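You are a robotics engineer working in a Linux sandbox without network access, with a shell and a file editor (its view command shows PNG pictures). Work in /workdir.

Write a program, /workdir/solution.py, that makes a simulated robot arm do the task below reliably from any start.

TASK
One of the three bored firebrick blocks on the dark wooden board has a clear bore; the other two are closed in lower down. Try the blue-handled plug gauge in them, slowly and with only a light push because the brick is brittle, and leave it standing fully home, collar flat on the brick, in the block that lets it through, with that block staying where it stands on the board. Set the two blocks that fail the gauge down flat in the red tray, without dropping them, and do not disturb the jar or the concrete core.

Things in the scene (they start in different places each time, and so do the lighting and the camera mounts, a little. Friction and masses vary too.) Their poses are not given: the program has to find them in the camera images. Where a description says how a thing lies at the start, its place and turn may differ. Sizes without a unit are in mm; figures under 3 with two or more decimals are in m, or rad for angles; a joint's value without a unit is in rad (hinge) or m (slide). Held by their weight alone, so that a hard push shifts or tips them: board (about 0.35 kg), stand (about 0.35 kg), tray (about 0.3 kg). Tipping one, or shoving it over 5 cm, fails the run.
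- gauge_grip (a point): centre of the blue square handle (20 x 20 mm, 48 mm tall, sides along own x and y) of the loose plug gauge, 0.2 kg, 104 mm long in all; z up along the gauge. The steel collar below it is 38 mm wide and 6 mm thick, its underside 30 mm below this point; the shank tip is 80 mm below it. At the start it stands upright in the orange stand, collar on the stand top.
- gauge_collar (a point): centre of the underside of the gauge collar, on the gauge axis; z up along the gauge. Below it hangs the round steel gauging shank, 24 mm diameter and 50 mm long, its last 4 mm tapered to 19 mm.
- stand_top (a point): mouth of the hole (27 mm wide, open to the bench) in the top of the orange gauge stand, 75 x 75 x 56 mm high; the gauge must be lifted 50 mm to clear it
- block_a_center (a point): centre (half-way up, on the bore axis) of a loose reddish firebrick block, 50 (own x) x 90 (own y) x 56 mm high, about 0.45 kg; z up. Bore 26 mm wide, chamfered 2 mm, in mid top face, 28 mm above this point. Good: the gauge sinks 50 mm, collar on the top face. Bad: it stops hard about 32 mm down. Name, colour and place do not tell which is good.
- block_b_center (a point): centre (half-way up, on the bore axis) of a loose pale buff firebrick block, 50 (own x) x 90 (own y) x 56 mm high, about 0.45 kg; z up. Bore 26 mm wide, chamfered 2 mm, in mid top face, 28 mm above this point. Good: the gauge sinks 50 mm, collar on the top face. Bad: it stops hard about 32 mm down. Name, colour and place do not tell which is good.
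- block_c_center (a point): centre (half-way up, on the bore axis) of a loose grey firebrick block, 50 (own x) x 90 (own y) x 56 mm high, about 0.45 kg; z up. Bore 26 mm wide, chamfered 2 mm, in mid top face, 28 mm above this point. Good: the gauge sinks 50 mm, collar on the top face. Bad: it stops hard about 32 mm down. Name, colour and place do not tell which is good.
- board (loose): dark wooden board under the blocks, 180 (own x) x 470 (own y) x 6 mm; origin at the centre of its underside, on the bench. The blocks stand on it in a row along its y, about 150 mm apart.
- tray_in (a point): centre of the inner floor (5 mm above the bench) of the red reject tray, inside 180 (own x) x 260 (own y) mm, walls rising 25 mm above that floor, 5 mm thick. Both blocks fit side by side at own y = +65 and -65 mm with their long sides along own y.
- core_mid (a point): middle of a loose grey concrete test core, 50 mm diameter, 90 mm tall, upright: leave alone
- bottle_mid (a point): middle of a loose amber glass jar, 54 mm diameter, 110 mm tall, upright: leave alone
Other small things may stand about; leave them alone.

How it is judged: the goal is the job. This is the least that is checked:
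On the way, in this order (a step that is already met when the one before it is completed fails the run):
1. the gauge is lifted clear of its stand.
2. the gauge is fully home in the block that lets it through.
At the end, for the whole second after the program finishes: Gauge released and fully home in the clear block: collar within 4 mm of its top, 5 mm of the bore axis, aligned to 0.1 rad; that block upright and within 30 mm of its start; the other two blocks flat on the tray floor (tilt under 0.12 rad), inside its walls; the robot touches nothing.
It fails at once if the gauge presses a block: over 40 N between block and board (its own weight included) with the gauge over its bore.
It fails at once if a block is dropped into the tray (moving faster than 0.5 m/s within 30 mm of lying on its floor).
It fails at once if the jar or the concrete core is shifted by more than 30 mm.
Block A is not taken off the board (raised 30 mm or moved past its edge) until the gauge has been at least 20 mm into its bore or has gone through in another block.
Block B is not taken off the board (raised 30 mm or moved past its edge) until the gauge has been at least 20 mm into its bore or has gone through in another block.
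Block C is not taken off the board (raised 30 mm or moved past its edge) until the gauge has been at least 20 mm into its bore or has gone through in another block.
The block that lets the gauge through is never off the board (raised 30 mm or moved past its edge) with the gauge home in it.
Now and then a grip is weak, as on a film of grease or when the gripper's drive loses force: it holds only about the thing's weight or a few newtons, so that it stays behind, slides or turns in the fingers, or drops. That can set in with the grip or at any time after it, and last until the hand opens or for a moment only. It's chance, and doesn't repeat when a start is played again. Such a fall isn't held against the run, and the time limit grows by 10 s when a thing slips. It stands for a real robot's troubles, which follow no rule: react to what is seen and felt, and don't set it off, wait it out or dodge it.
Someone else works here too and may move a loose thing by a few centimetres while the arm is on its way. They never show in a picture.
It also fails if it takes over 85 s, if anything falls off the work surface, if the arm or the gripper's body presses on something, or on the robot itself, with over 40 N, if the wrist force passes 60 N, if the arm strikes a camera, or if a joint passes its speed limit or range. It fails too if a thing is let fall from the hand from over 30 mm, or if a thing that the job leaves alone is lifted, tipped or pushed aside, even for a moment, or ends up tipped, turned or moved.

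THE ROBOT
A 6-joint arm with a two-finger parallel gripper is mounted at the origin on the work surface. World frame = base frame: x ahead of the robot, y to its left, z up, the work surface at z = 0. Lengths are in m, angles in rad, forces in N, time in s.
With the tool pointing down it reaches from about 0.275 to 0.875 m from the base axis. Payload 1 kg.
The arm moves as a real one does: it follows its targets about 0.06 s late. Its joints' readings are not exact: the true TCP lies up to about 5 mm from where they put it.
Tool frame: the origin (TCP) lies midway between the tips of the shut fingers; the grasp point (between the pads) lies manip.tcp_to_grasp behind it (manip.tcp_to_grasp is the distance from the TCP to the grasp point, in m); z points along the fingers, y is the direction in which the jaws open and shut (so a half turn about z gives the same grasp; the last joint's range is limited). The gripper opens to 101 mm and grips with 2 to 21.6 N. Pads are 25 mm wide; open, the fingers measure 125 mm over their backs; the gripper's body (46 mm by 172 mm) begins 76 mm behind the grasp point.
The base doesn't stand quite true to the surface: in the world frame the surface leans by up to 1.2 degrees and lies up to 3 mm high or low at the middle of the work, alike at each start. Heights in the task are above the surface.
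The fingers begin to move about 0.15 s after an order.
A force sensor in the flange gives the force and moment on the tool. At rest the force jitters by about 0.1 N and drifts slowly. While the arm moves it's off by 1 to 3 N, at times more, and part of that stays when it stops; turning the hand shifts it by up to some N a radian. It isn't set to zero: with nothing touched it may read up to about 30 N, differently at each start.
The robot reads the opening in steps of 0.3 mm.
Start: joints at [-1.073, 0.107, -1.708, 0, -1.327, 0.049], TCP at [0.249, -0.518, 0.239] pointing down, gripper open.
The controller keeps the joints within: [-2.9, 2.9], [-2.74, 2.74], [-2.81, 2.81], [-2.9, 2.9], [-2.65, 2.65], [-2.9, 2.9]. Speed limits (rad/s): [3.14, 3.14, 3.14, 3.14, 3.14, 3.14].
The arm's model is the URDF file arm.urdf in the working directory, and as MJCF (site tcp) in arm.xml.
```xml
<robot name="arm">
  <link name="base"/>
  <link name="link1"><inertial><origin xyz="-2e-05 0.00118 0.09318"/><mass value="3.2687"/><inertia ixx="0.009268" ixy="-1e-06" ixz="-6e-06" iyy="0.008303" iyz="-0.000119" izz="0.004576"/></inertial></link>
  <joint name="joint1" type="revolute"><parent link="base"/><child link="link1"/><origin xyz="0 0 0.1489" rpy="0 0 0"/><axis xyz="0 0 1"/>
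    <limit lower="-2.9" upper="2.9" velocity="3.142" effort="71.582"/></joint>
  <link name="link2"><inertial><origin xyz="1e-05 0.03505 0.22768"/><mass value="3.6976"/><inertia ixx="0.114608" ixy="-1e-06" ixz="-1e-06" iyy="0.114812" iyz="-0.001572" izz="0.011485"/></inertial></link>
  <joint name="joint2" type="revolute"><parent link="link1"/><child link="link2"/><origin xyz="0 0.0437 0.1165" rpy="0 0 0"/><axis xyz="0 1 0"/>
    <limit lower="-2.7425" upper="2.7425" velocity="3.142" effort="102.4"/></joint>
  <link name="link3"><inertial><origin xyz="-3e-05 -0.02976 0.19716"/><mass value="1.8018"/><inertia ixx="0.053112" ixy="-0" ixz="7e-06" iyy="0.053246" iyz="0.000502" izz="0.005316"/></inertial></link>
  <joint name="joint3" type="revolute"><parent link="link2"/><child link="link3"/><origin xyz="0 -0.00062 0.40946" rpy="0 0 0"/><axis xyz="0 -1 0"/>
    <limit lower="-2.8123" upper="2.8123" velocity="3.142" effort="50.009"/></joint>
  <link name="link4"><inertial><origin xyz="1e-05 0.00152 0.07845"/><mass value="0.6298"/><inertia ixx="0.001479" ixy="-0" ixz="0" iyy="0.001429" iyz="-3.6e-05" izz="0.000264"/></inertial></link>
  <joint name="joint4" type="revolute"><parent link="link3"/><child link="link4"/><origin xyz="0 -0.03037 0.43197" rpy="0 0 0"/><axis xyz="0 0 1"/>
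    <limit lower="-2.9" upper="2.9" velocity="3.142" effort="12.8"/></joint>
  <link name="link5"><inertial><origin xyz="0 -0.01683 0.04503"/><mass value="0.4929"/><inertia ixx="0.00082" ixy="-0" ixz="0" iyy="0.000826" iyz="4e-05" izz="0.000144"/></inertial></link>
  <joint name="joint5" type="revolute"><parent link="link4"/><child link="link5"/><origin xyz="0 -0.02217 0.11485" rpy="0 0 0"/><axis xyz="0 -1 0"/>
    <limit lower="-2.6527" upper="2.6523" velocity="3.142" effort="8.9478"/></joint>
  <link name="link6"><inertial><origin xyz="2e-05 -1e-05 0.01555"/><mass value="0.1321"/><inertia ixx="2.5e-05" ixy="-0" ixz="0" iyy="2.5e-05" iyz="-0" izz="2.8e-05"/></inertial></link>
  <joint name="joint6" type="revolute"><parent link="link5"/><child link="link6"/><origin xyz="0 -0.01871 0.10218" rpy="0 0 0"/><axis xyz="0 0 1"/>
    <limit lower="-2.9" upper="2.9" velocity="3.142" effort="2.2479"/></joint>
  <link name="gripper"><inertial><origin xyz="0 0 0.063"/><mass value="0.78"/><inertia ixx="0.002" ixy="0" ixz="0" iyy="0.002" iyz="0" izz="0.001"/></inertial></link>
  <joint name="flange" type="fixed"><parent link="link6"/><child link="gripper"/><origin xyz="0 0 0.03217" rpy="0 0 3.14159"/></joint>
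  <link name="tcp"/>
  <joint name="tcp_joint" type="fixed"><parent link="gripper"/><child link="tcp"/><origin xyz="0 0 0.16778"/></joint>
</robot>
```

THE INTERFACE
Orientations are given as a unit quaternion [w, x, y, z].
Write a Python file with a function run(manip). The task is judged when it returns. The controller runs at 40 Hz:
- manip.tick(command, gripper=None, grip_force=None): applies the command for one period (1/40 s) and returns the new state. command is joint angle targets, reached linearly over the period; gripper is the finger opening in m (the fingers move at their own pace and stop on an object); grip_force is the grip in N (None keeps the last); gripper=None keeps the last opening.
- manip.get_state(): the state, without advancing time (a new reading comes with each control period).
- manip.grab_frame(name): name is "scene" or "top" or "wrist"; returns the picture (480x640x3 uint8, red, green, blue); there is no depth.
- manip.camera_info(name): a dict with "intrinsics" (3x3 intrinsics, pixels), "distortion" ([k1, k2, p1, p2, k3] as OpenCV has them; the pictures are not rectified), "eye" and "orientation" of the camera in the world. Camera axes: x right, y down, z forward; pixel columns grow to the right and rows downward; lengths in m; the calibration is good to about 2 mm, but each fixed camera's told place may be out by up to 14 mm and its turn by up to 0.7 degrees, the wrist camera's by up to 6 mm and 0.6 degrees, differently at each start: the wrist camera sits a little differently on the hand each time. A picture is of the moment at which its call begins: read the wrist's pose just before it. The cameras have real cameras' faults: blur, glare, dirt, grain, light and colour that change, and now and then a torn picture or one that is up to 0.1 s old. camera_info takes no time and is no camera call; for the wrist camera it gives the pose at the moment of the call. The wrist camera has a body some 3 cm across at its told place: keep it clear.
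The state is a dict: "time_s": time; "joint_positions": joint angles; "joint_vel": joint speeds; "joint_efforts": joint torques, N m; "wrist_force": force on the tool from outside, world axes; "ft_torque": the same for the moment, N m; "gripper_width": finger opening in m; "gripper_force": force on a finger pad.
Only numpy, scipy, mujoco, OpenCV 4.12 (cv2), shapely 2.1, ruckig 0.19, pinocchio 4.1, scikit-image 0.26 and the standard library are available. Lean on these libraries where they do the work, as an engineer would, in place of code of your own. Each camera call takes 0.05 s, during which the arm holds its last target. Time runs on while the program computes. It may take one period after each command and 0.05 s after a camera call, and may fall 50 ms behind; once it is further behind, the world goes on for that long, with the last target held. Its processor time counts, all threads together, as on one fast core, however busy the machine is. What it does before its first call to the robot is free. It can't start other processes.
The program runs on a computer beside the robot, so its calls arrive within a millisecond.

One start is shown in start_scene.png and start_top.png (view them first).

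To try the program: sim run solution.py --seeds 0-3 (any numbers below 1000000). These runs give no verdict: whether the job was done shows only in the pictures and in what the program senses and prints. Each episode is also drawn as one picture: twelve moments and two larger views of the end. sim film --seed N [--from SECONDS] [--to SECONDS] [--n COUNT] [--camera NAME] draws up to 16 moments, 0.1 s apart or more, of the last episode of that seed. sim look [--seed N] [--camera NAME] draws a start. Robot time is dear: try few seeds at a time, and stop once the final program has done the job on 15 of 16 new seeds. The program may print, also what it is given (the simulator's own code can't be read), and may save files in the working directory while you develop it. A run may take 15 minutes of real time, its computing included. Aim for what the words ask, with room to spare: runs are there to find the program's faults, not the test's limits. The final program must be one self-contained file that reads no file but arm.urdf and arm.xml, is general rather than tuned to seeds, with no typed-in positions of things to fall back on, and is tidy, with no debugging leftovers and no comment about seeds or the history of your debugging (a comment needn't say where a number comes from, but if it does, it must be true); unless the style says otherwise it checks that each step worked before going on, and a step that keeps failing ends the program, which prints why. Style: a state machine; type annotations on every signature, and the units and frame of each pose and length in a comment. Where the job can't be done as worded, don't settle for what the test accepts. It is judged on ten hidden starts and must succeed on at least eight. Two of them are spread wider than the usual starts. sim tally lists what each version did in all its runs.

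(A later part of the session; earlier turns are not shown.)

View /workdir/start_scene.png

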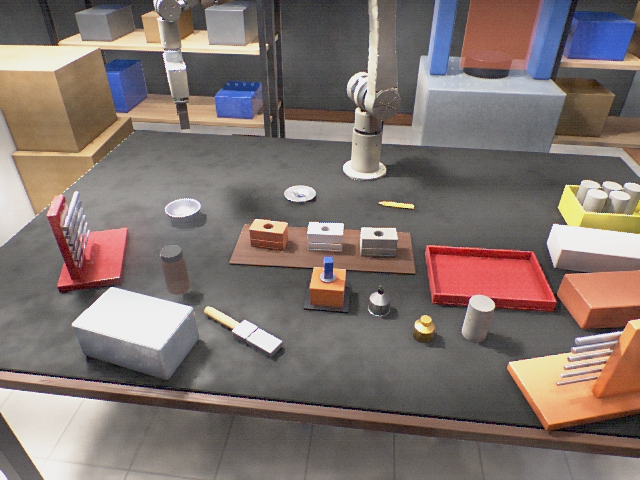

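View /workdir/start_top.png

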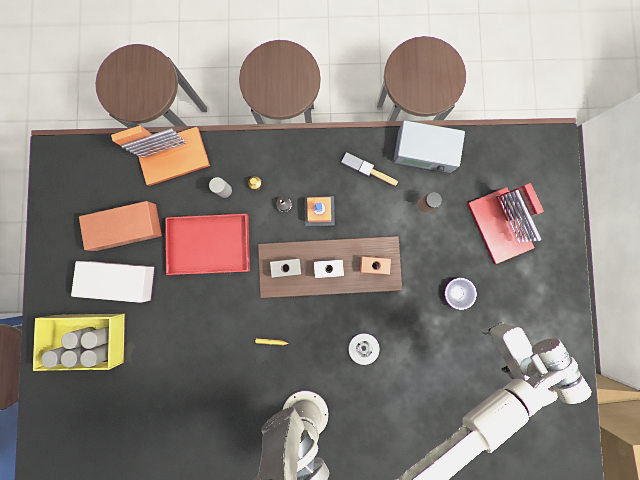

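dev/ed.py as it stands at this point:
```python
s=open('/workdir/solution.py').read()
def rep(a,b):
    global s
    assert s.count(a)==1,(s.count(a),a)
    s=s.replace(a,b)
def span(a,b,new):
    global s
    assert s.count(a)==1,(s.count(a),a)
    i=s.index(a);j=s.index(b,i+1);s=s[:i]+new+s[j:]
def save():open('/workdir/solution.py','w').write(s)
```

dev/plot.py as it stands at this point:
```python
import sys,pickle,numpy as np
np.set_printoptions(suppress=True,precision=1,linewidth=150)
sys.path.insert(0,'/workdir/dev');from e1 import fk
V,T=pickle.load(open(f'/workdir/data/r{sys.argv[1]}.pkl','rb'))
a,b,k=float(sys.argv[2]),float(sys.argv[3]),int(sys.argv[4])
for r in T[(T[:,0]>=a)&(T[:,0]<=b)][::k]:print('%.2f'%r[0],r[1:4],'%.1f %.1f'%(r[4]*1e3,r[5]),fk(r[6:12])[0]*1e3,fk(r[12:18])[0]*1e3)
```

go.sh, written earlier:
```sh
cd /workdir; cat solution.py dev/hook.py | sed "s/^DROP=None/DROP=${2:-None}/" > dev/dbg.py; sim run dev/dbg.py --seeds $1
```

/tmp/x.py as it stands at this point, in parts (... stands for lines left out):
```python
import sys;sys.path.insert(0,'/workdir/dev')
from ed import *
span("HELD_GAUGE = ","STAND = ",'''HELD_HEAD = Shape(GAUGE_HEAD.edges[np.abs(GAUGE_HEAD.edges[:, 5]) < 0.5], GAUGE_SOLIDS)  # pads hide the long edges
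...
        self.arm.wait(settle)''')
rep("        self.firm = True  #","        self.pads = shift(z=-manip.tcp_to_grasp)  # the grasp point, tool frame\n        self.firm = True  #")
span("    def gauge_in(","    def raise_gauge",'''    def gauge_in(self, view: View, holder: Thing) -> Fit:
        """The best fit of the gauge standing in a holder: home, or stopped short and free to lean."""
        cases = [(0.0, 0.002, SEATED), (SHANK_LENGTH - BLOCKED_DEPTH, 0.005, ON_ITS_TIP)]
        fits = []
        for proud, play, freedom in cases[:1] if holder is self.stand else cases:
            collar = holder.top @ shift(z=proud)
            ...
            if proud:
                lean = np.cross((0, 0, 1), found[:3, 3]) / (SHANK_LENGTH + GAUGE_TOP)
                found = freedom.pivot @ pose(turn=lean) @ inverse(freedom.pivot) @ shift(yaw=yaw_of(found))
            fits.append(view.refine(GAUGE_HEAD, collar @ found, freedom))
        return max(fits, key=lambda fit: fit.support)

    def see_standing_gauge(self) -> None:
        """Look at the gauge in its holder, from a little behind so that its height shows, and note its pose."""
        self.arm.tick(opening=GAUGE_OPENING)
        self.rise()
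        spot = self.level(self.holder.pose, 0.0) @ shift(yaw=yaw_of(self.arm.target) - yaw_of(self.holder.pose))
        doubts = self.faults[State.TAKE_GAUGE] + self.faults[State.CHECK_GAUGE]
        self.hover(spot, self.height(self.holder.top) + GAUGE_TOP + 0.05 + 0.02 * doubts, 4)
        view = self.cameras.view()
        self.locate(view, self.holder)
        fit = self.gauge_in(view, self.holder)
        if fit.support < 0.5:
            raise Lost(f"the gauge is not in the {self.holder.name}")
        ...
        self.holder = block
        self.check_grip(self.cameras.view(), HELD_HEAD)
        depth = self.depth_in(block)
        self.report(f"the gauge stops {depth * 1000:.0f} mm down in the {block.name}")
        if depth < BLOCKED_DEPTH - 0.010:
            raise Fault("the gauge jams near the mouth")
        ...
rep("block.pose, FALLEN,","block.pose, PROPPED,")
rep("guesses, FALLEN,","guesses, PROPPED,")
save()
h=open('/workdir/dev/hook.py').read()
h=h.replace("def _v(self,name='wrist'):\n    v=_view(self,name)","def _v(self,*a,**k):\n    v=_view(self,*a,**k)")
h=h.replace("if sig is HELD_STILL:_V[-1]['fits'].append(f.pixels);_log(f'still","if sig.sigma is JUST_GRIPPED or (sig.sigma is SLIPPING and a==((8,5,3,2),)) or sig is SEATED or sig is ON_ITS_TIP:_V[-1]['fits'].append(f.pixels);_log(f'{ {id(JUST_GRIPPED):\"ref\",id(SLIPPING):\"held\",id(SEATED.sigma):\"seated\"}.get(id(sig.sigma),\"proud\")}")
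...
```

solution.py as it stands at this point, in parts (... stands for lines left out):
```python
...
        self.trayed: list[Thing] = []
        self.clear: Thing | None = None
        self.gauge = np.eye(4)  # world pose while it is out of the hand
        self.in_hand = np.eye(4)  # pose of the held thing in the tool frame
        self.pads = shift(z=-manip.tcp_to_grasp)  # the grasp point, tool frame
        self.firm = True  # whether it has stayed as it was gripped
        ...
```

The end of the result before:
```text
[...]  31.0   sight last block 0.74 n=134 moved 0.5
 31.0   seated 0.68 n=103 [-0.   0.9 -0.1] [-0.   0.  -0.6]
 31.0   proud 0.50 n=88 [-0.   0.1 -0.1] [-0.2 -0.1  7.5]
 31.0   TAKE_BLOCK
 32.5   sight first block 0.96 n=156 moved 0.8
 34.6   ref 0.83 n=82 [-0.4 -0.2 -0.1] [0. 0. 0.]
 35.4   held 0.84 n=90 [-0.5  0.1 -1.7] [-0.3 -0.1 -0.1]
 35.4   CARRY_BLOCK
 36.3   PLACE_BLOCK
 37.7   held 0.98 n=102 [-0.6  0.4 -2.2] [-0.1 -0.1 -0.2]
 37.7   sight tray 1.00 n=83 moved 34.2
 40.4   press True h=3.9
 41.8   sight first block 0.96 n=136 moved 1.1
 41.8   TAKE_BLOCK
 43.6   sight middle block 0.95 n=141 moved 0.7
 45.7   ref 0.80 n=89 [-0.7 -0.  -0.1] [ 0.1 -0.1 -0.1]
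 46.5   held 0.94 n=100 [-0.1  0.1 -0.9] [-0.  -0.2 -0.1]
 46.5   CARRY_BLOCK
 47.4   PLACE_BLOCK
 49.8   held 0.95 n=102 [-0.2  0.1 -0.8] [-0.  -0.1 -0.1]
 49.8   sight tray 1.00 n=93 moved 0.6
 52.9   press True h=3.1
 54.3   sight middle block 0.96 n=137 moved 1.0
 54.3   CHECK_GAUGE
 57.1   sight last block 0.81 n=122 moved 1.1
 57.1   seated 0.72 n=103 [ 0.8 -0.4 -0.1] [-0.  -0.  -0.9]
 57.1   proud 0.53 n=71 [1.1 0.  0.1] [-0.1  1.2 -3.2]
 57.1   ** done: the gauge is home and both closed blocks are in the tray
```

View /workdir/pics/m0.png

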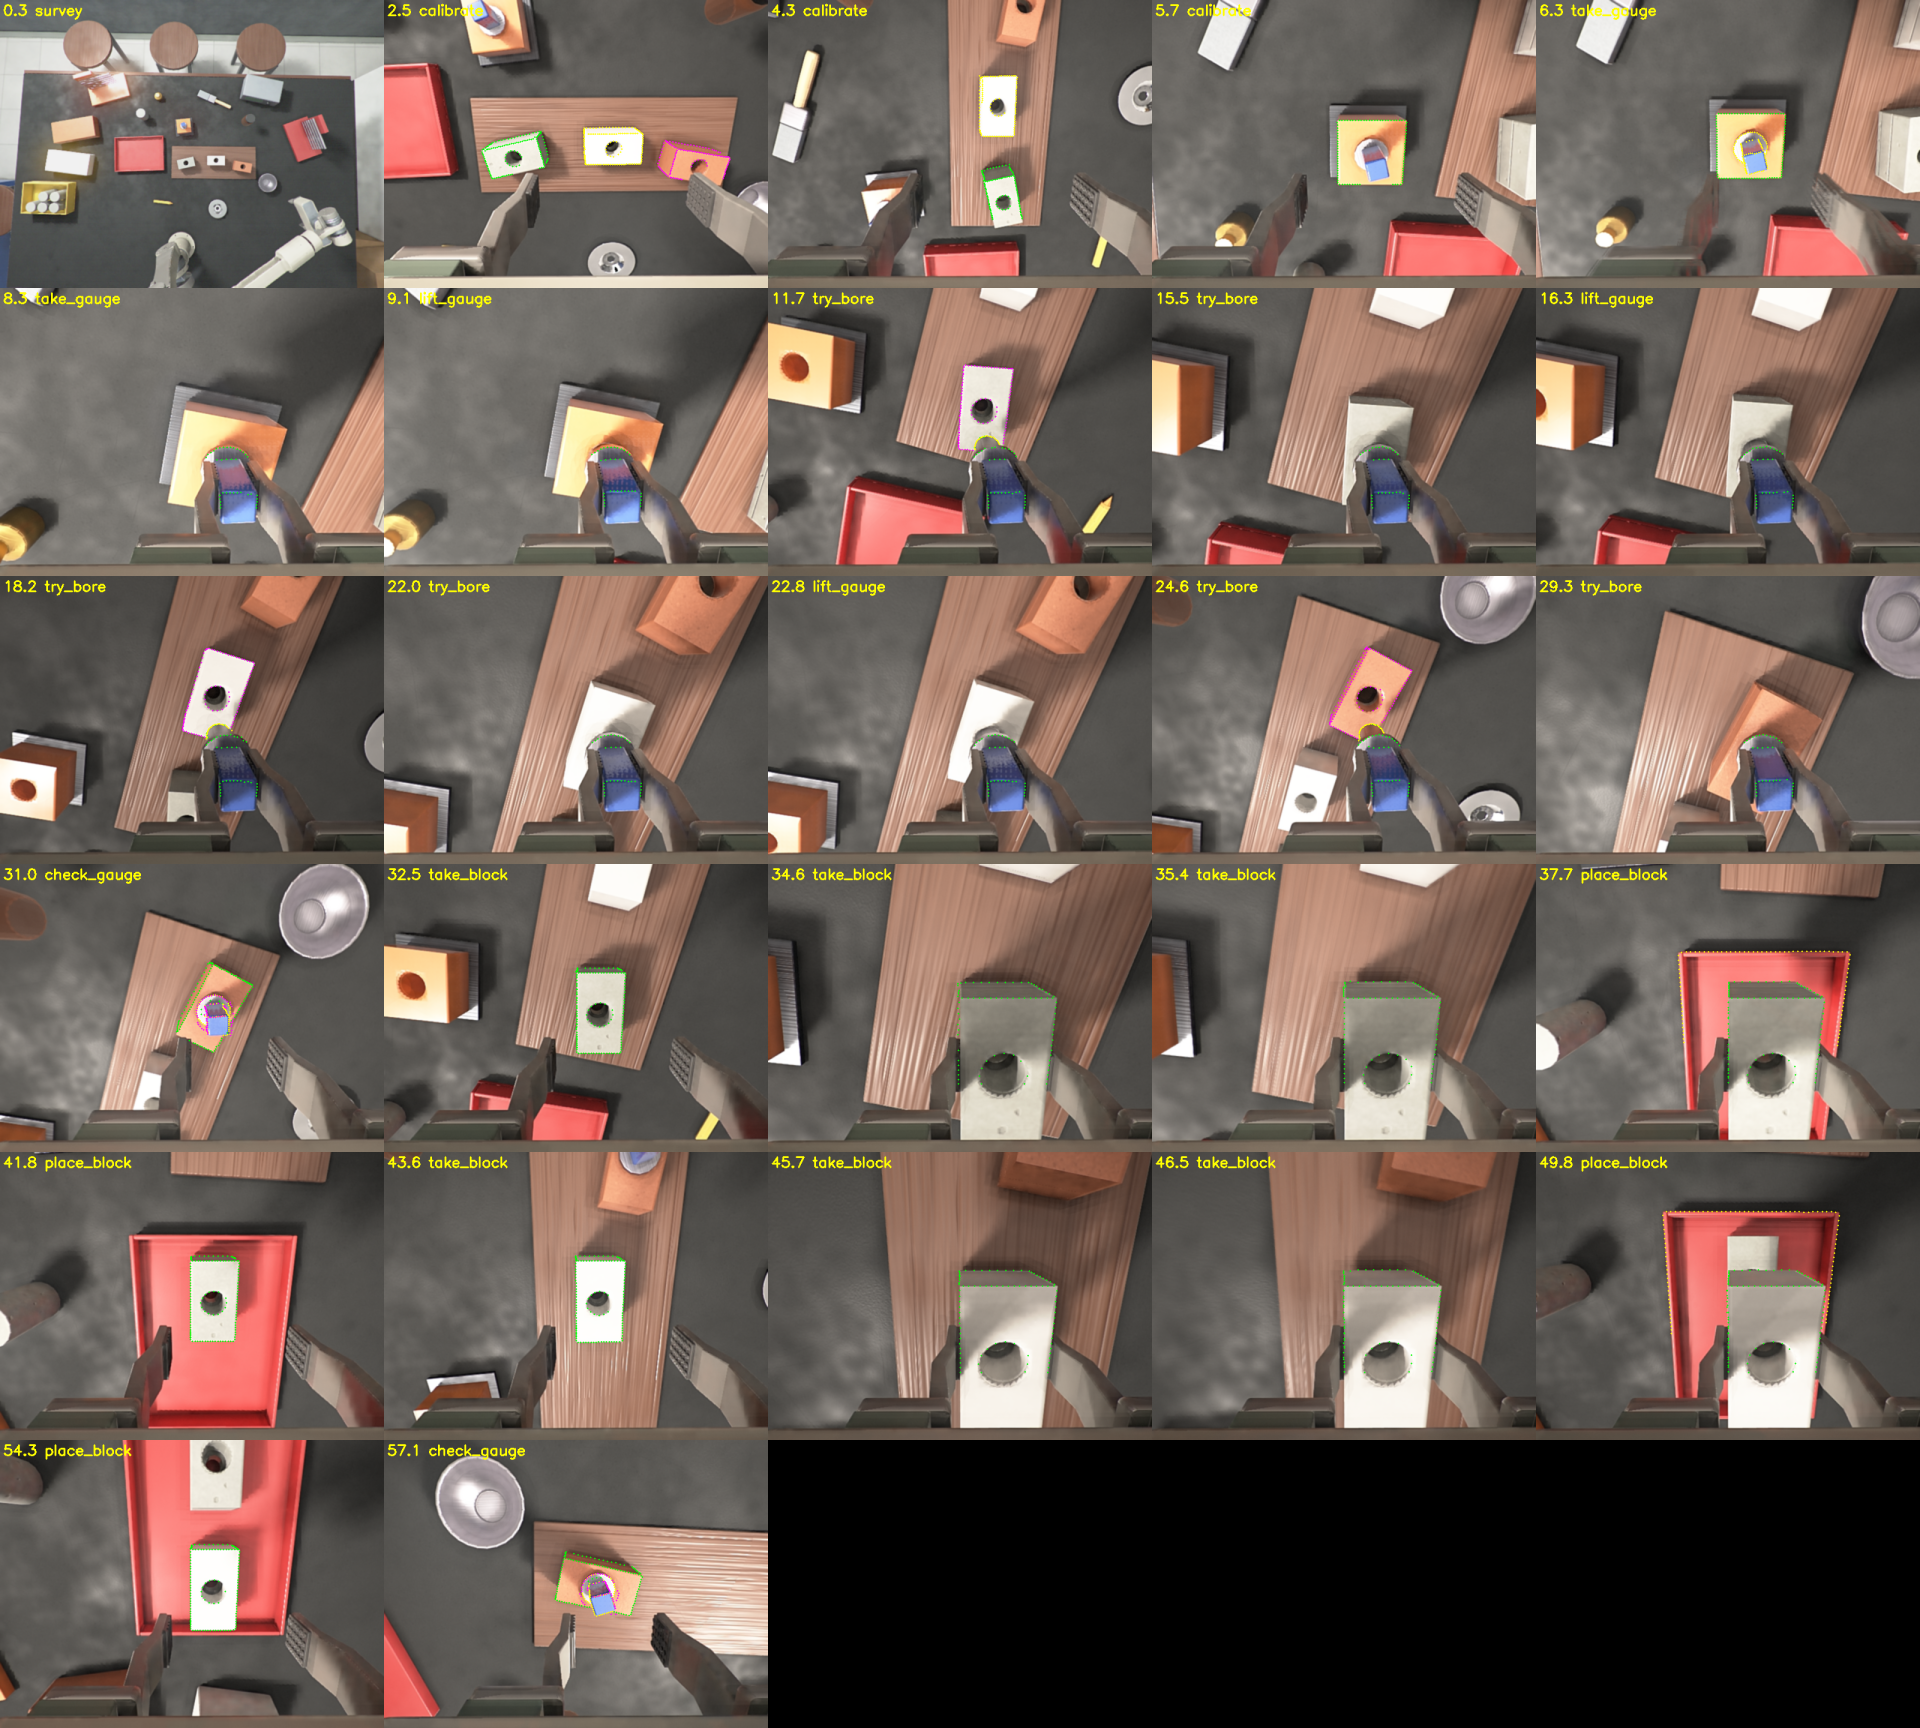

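```bash
cd /workdir; cat > /tmp/x.py <<'E'
import sys;sys.path.insert(0,'/workdir/dev')
from ed import *
rep('''            fits.append(view.refine(GAUGE_HEAD, collar @ found, freedom))
        return max(fits, key=lambda fit: fit.support)''','''            fit = view.refine(GAUGE_HEAD, collar @ found, freedom)
            as_felt = holder is self.holder and self.felt_home == (proud == 0)
            fits.append((fit.support + 0.12 * as_felt, fit))
        return max(fits, key=lambda pair: pair[0])[1]''')
rep('''stopped short and free to lean."""''','''stopped short and free to lean.
        A close call goes to what was felt when it was put in.
        """''')
span("    def see_standing_gauge","        self.locate(view, self.holder)",'''    def see_standing_gauge(self) -> None:
        """Look at the gauge in its holder, from one side so that its height shows, and note its pose."""
        self.arm.tick(opening=GAUGE_OPENING)
        doubts = self.faults[State.TAKE_GAUGE] + self.faults[State.CHECK_GAUGE]
        height = self.height(self.holder.top) + GAUGE_TOP + 0.05 + 0.02 * doubts
        self.rise(height)
        spot = self.level(self.holder.pose, height) @ shift(yaw=yaw_of(self.arm.target) - yaw_of(self.holder.pose))
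        self.arm.move(spot @ shift(y=0.0 if self.holder is self.stand else 0.07) @ shift(-0.01) @ DOWN)
        view = self.cameras.view()
''')
rep("        self.in_hand = np.eye(4)","        self.felt_home = True  # whether it sank the full length of its shank in the holder\n        self.in_hand = np.eye(4)")
rep("        self.report(f\"the gauge stops","        self.felt_home = depth > (BLOCKED_DEPTH + SHANK_LENGTH) / 2\n        self.report(f\"the gauge stops")
save()
E
python3 /tmp/x.py; sh dev/go.sh 4-7; for k in 2 3 4 5; do echo r$k; grep -E "seated|proud|cal |NONE|best_fit" data/r$k.log; done
```

```text
seed 4: ran (64.27 s, 1.04 s of it while the program computed)
  peaks (forces smoothed over 0.04 s; joint_speed as a share of its limit): {'wrist_N': 7.48, 'joint_speed': 0.69}
  printed:
     15.6 s  the held thing has moved 5 mm and 0.02 rad in the fingers
     15.6 s  the gauge stops 27 mm down in the first block
     17.7 s  the gauge stands proud of the first block
     27.0 s  the gauge stops 33 mm down in the middle block
     34.4 s  the gauge stops 51 mm down in the last block
     62.8 s  done: the gauge is home and both closed blocks are in the tray
    record 5
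seed 5: ran (53.13 s, 0.65 s of it while the program computed)
  peaks (forces smoothed over 0.04 s; joint_speed as a share of its limit): {'wrist_N': 7.26, 'joint_speed': 0.69}
  printed:
     15.4 s  the gauge stops 34 mm down in the first block
     22.7 s  the gauge stops 51 mm down in the middle block
     51.6 s  done: the gauge is home and both closed blocks are in the tray
    record 3
seed 6: ran (59.33 s, 0.66 s of it while the program computed)
  peaks (forces smoothed over 0.04 s; joint_speed as a share of its limit): {'wrist_N': 7.72, 'joint_speed': 0.69}
  printed:
     15.8 s  the gauge stops 34 mm down in the first block
     22.4 s  the gauge stops 34 mm down in the middle block
     29.7 s  the gauge stops 51 mm down in the last block
     57.8 s  done: the gauge is home and both closed blocks are in the tray
    record 4
seed 7: ran (48.61 s, 0.73 s of it while the program computed)
  peaks (forces smoothed over 0.04 s; joint_speed as a share of its limit): {'wrist_N': 7.72, 'joint_speed': 0.69}
  printed:
     16.5 s  the gauge stops 51 mm down in the first block
     47.1 s  done: the gauge is home and both closed blocks are in the tray
    record 2
seed 4 drawn, picture: /workdir/pics/film_9_4.png
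seed 5 drawn, picture: /workdir/pics/film_9_5.png
seed 6 drawn, picture: /workdir/pics/film_9_6.png
seed 7 drawn, picture: /workdir/pics/film_9_7.png
4 run
r2
  5.8   cal mount [ 3.9 -2.2  0. ] [ 0.1 -0.4  0.6] surf [550.    0.    1.1] [0.6 0.3 0. ] [0.19 0.16 0.23 0.24 0.19 0.34 9.56 0.23]
  5.8   cal mount [ 3.3 -0.5  0.1] [ 0.3 -0.4  0.6] surf [550.   0.   1.] [0.5 0.1 0. ] [0.17 0.23 0.21 0.32 0.22 0.36 0.17]
  6.4   seated 0.70 n=103 [-0.2  0.1 -0.1] [ 0.  -0.  -1.3]
 11.7   best_fit 0.85 n=62 [-0.1  0.1 -0.5] [-0.   0.1 -0. ]
 11.7   best_fit 1.00 n=27 [-0.4  0.7  0. ] [1.5 0.9 0. ]
 18.5   seated 0.60 n=94 [-0.9  1.6  0. ] [-0.   0.   0.8]
 18.5   proud 0.44 n=78 [ 0.7  0.1 -0.4] [-0.3  0.6  2.6]
 47.1   seated 0.57 n=101 [-0.5  0.4 -0. ] [-0.  -0.  -2.9]
 47.1   proud 0.45 n=67 [ 1.   0.1 -0.2] [-0.2  1.1  2.1]
r3
  4.4   sight stand NONE
  5.8   cal mount [0.4 2.6 0.1] [-0.1 -0.3  0. ] surf [550.    0.   -0.6] [0.8 0.2 0. ] [0.32 0.29 0.18 0.08 0.31 0.3  0.16]
  6.4   seated 0.71 n=105 [-0.4  0.7 -0.1] [-0.   0.  -0.5]
 11.5   best_fit 0.96 n=26 [-0.3 -0.1  0. ] [-0.1  0.6  0. ]
 18.0   best_fit 0.96 n=26 [-0.   0.1 -0. ] [0.2 0.1 0. ]
 24.8   seated 0.60 n=98 [-0.1  0.6 -0.1] [ 0. -0. -2.]
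 24.8   proud 0.40 n=68 [ 0.1  0.2 -0.2] [-0.2  0.1 -7.5]
 51.6   seated 0.54 n=103 [-0.6  0.4  0. ] [ 0.  -0.   0.3]
 51.6   proud 0.52 n=75 [ 0.4  0.3 -0.7] [-0.3  0.3 -6.1]
r4
  4.4   sight stand NONE
  5.7   cal mount [ 0.3 -1.9  0.4] [ 0.  -0.2  0.5] surf [550.    0.    3.4] [0.6 0.3 0. ] [0.29 0.49 0.2  0.24 0.34 0.36 0.16]
  6.5   seated 0.81 n=108 [-0.1  0.2 -0.1] [ 0.  -0.  -2.5]
 12.0   best_fit 0.79 n=26 [ 0.1 -0.1 -0. ] [-0.1 -0.2 -0. ]
 18.6   best_fit 0.76 n=25 [-0.   0.1  0. ] [ 0.2  0.  -0. ]
 25.0   best_fit 0.88 n=31 [-0.  -0.1 -0. ] [-0.2  0.   0. ]
 31.8   seated 0.71 n=108 [-1.8  1.9  0.2] [-0.  -0.  -3.2]
 31.8   proud 0.49 n=69 [ 1.  -0.1 -0.3] [ -0.1   1.1 -12.8]
 57.8   seated 0.62 n=105 [-0.7  0.2 -0.1] [ 0.  -0.   0.2]
 57.8   proud 0.36 n=66 [ 0.4  0.  -0.4] [-0.1  0.5 -3.5]
r5
  4.6   sight stand NONE
  6.0   cal mount [ 1.1  0.2 -0.7] [ 0.1 -0.2  0.8] surf [550.    0.   -4.1] [ 0.5 -0.3  0. ] [0.15 0.55 0.26 0.26 0.13 0.63 0.23 0.11]
  6.7   seated 0.69 n=114 [-0.1  0.3 -0.1] [0.  0.  0.9]
 11.8   best_fit 0.96 n=25 [-0.3  0.6  0. ] [1.4 0.7 0. ]
 15.6   best_fit 0.91 n=31 [-0.  -0.1 -0.1] [-0.1  0.   0. ]
 17.7   seated 0.46 n=69 [-0.6  0.8  0.1] [-0.  -0.  -6.6]
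 17.7   proud 0.81 n=116 [-0.8  0.7 -1.6] [-0.6 -1.  -5.3]
 17.7   ** the gauge stands proud of the first block
 18.2   seated 0.36 n=59 [-1.3  0.6  0.1] [-0.  -0.  -6.6]
 18.2   proud 0.83 n=113 [-1.   0.8 -1.6] [-0.7 -1.1 -1.2]
 23.1   best_fit 0.93 n=27 [ 0.1 -0.  -0. ] [-0.1 -0.2  0. ]
 27.0   best_fit 0.76 n=38 [-0.1  0.4  0.1] [ 0.6 -0.  -0. ]
 29.7   best_fit 0.81 n=27 [ 0.  -0.1 -0. ] [-0.2 -0.1  0. ]
 36.5   seated 0.81 n=110 [-1.3  0.6 -0.1] [ 0.  -0.  -2.4]
 36.5   proud 0.52 n=81 [ 0.6 -1.3 -0.3] [ 1.3  0.7 -0.3]
 62.8   seated 0.86 n=113 [-0.6  0.7 -0.1] [ 0. -0. -7.]
 62.8   proud 0.33 n=57 [ 0.4 -1.  -0.5] [1.1 0.4 0.5]
```

View /workdir/pics/film_9_7.png

```bash
cd /workdir; cat > dev/t5.py <<'E'
import sys,pickle,cv2,numpy as np
out=[]
for k in (2,3,4,5):
  V,T=pickle.load(open(f'data/r{k}.pkl','rb'))
  for d in V:
    if d['st']=='check_gauge':
      c=d['fits'][1].mean(0).astype(int);im=cv2.resize(d['img'][:,:,::-1],None,fx=4,fy=4,interpolation=cv2.INTER_CUBIC)
      for u in d['fits'][1]:cv2.circle(im,tuple(np.rint(u*4+1.5).astype(int)),2,(0,255,0),-1)
      out.append(im[c[1]*4-240:c[1]*4+240,c[0]*4-240:c[0]*4+240])
cv2.imwrite('pics/m0.png',np.vstack([np.hstack(out[:4]),np.hstack(out[4:8])]))
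E
python3 dev/t5.py; cat data/r2.log | tail -32; python3 dev/plot.py 5 11.7 15.6 5
```

View /workdir/pics/m0.png

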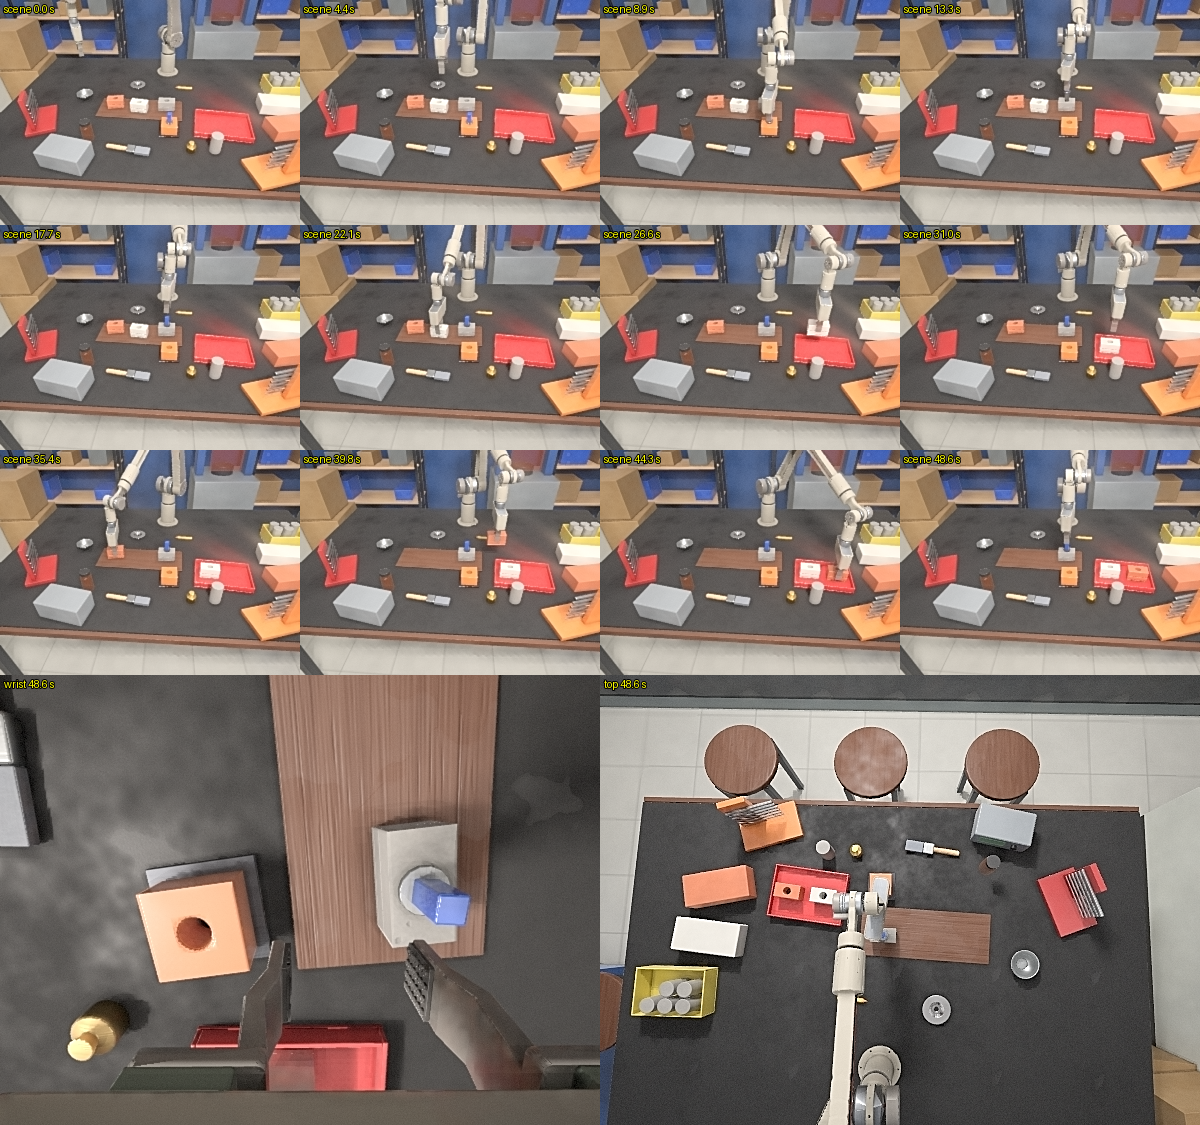

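```text
 16.3   press True h=61.2
 16.5   held 0.72 n=34 [-0.1 -0.7  1.2] [-1. -0. -0.]
 16.5   ** the gauge stops 51 mm down in the first block
 17.2   CHECK_GAUGE
 18.5   sight first block 0.77 n=121 moved 0.3
 18.5   seated 0.60 n=94 [-0.9  1.6  0. ] [-0.   0.   0.8]
 18.5   proud 0.44 n=78 [ 0.7  0.1 -0.4] [-0.3  0.6  2.6]
 18.5   TAKE_BLOCK
 19.7   sight middle block 0.96 n=135 moved 0.4
 21.8   ref 0.97 n=85 [-0.2  0.1 -0.3] [ 0.2 -0.1 -0.2]
 22.6   held 0.93 n=83 [-0.1  0.2 -0.8] [ 0.1 -0.1  0.1]
 22.6   CARRY_BLOCK
 25.3   PLACE_BLOCK
 26.7   held 0.94 n=84 [-0.1  0.6 -0.7] [ 0.4 -0.1  0.1]
 26.7   sight tray 1.00 n=92 moved 1.2
 29.3   press True h=5.5
 30.8   sight middle block 0.96 n=134 moved 1.4
 30.8   TAKE_BLOCK
 33.1   sight last block 0.96 n=136 moved 0.3
 35.2   ref 0.81 n=87 [-0.1 -0.1 -0. ] [ 0.1 -0.1  0.1]
 36.0   held 0.98 n=87 [-0.4  0.3 -1.2] [ 0.1 -0.1 -0.2]
 36.0   CARRY_BLOCK
 39.2   PLACE_BLOCK
 40.7   held 0.91 n=83 [-0.4  0.4 -1.2] [ 0.2 -0.1 -0.1]
 40.7   sight tray 1.00 n=93 moved 0.1
 43.7   press True h=5.6
 45.1   sight last block 0.89 n=137 moved 1.2
 45.1   CHECK_GAUGE
 47.1   sight first block 0.80 n=124 moved 0.4
 47.1   seated 0.57 n=101 [-0.5  0.4 -0. ] [-0.  -0.  -2.9]
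 47.1   proud 0.45 n=67 [ 1.   0.1 -0.2] [-0.2  1.1  2.1]
 47.1   ** done: the gauge is home and both closed blocks are in the tray
11.72 [-7.9  1.6 -5.4] 20.1 21.0 [526.8  66.  152.1] [528.3  65.6 155.2]
11.84 [-8.6  1.2 -5.1] 20.1 21.0 [526.8  66.  152.1] [527.5  65.7 153.3]
12.18 [-8.6  1.5 -4.8] 20.1 21.0 [526.8  65.4 151.6] [527.2  66.  152.2]
12.30 [-8.8  1.5 -4.9] 20.1 21.0 [526.5  62.2 149.1] [527.2  65.1 151.2]
12.43 [-9.2  1.6 -5.2] 20.1 21.0 [526.   56.  144.3] [526.4  59.6 146.9]
12.55 [-8.6  1.4 -5.3] 20.1 21.0 [525.3  48.4 138.3] [525.5  51.9 140.8]
12.68 [-8.7  1.8 -5.1] 20.1 21.0 [524.7  41.4 132.8] [524.6  44.1 134.6]
12.80 [-9.   0.8 -5.3] 20.1 21.0 [524.4  36.9 129.3] [524.1  38.1 130.1]
12.93 [-9.5  1.4 -5. ] 20.1 21.0 [524.2  35.4 128.1] [524.   35.5 128.1]
13.05 [-9.4  1.6 -4.6] 20.1 21.0 [524.2  35.3 128.1] [524.4  35.4 128.3]
13.18 [-9.3  1.3 -5.2] 20.1 21.0 [524.2  35.3 127.1] [524.3  35.3 128.1]
13.30 [-8.7  1.7 -4.3] 20.1 21.0 [524.3  35.4 124.6] [525.1  35.3 126.4]
13.43 [-8.9  2.  -5.1] 20.1 21.0 [524.3  35.4 122.1] [524.1  35.3 123. ]
13.55 [-9.   1.2 -5.1] 20.1 21.0 [524.3  35.4 119.6] [524.3  35.3 120.7]
13.68 [-9.2  1.9 -4.8] 20.1 21.0 [524.3  35.4 117.1] [524.4  35.3 118.2]
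13.80 [-8.8  1.4 -5. ] 20.1 21.0 [524.3  35.4 114.6] [524.3  35.3 115.6]
13.93 [-8.7  1.4 -4.8] 20.1 21.0 [524.3  35.5 112.1] [524.4  35.3 113.2]
14.05 [-8.8  1.3 -4.7] 20.1 21.0 [524.3  35.5 109.6] [524.4  35.3 110.7]
14.18 [-8.5  1.4 -4.8] 20.1 21.0 [524.4  35.5 107.1] [524.4  35.4 108.2]
14.30 [-9.1  1.4 -5.3] 20.1 21.0 [524.4  35.5 104.6] [524.4  35.5 105.7]
14.43 [-8.9  1.1 -4.6] 20.1 21.0 [524.4  35.5 102.1] [524.4  35.5 103.2]
14.55 [-8.9  1.6 -4.7] 20.1 21.0 [524.4  35.6  99.6] [524.5  35.6 100.7]
14.68 [-9.1  1.7 -4.8] 20.1 21.0 [524.4  35.6  97.1] [524.4  35.6  98.2]
14.80 [-8.7  0.9 -4.6] 20.1 21.0 [524.4  35.6  94.6] [524.5  35.6  95.7]
14.93 [-8.7  1.2 -4.9] 20.1 21.0 [524.4  35.6  92.1] [524.5  35.6  93.2]
15.05 [-8.8  0.5 -5.1] 20.1 21.0 [524.5  35.7  89.6] [524.5  35.7  90.7]
15.18 [-10.2   0.8  -0.7] 20.1 21.0 [524.5  35.7  87.2] [525.1  35.5  90.1]
15.30 [-11.4   1.    2.6] 20.1 21.0 [524.4  35.7  86.9] [525.4  35.4  90. ]
15.43 [-10.5   0.9   0.1] 20.1 21.0 [524.4  35.6  89.5] [525.2  35.4  90.1]
15.55 [-10.3   0.6  -0.1] 20.1 21.0 [524.4  35.6  89.5] [525.1  35.5  90.1]
```

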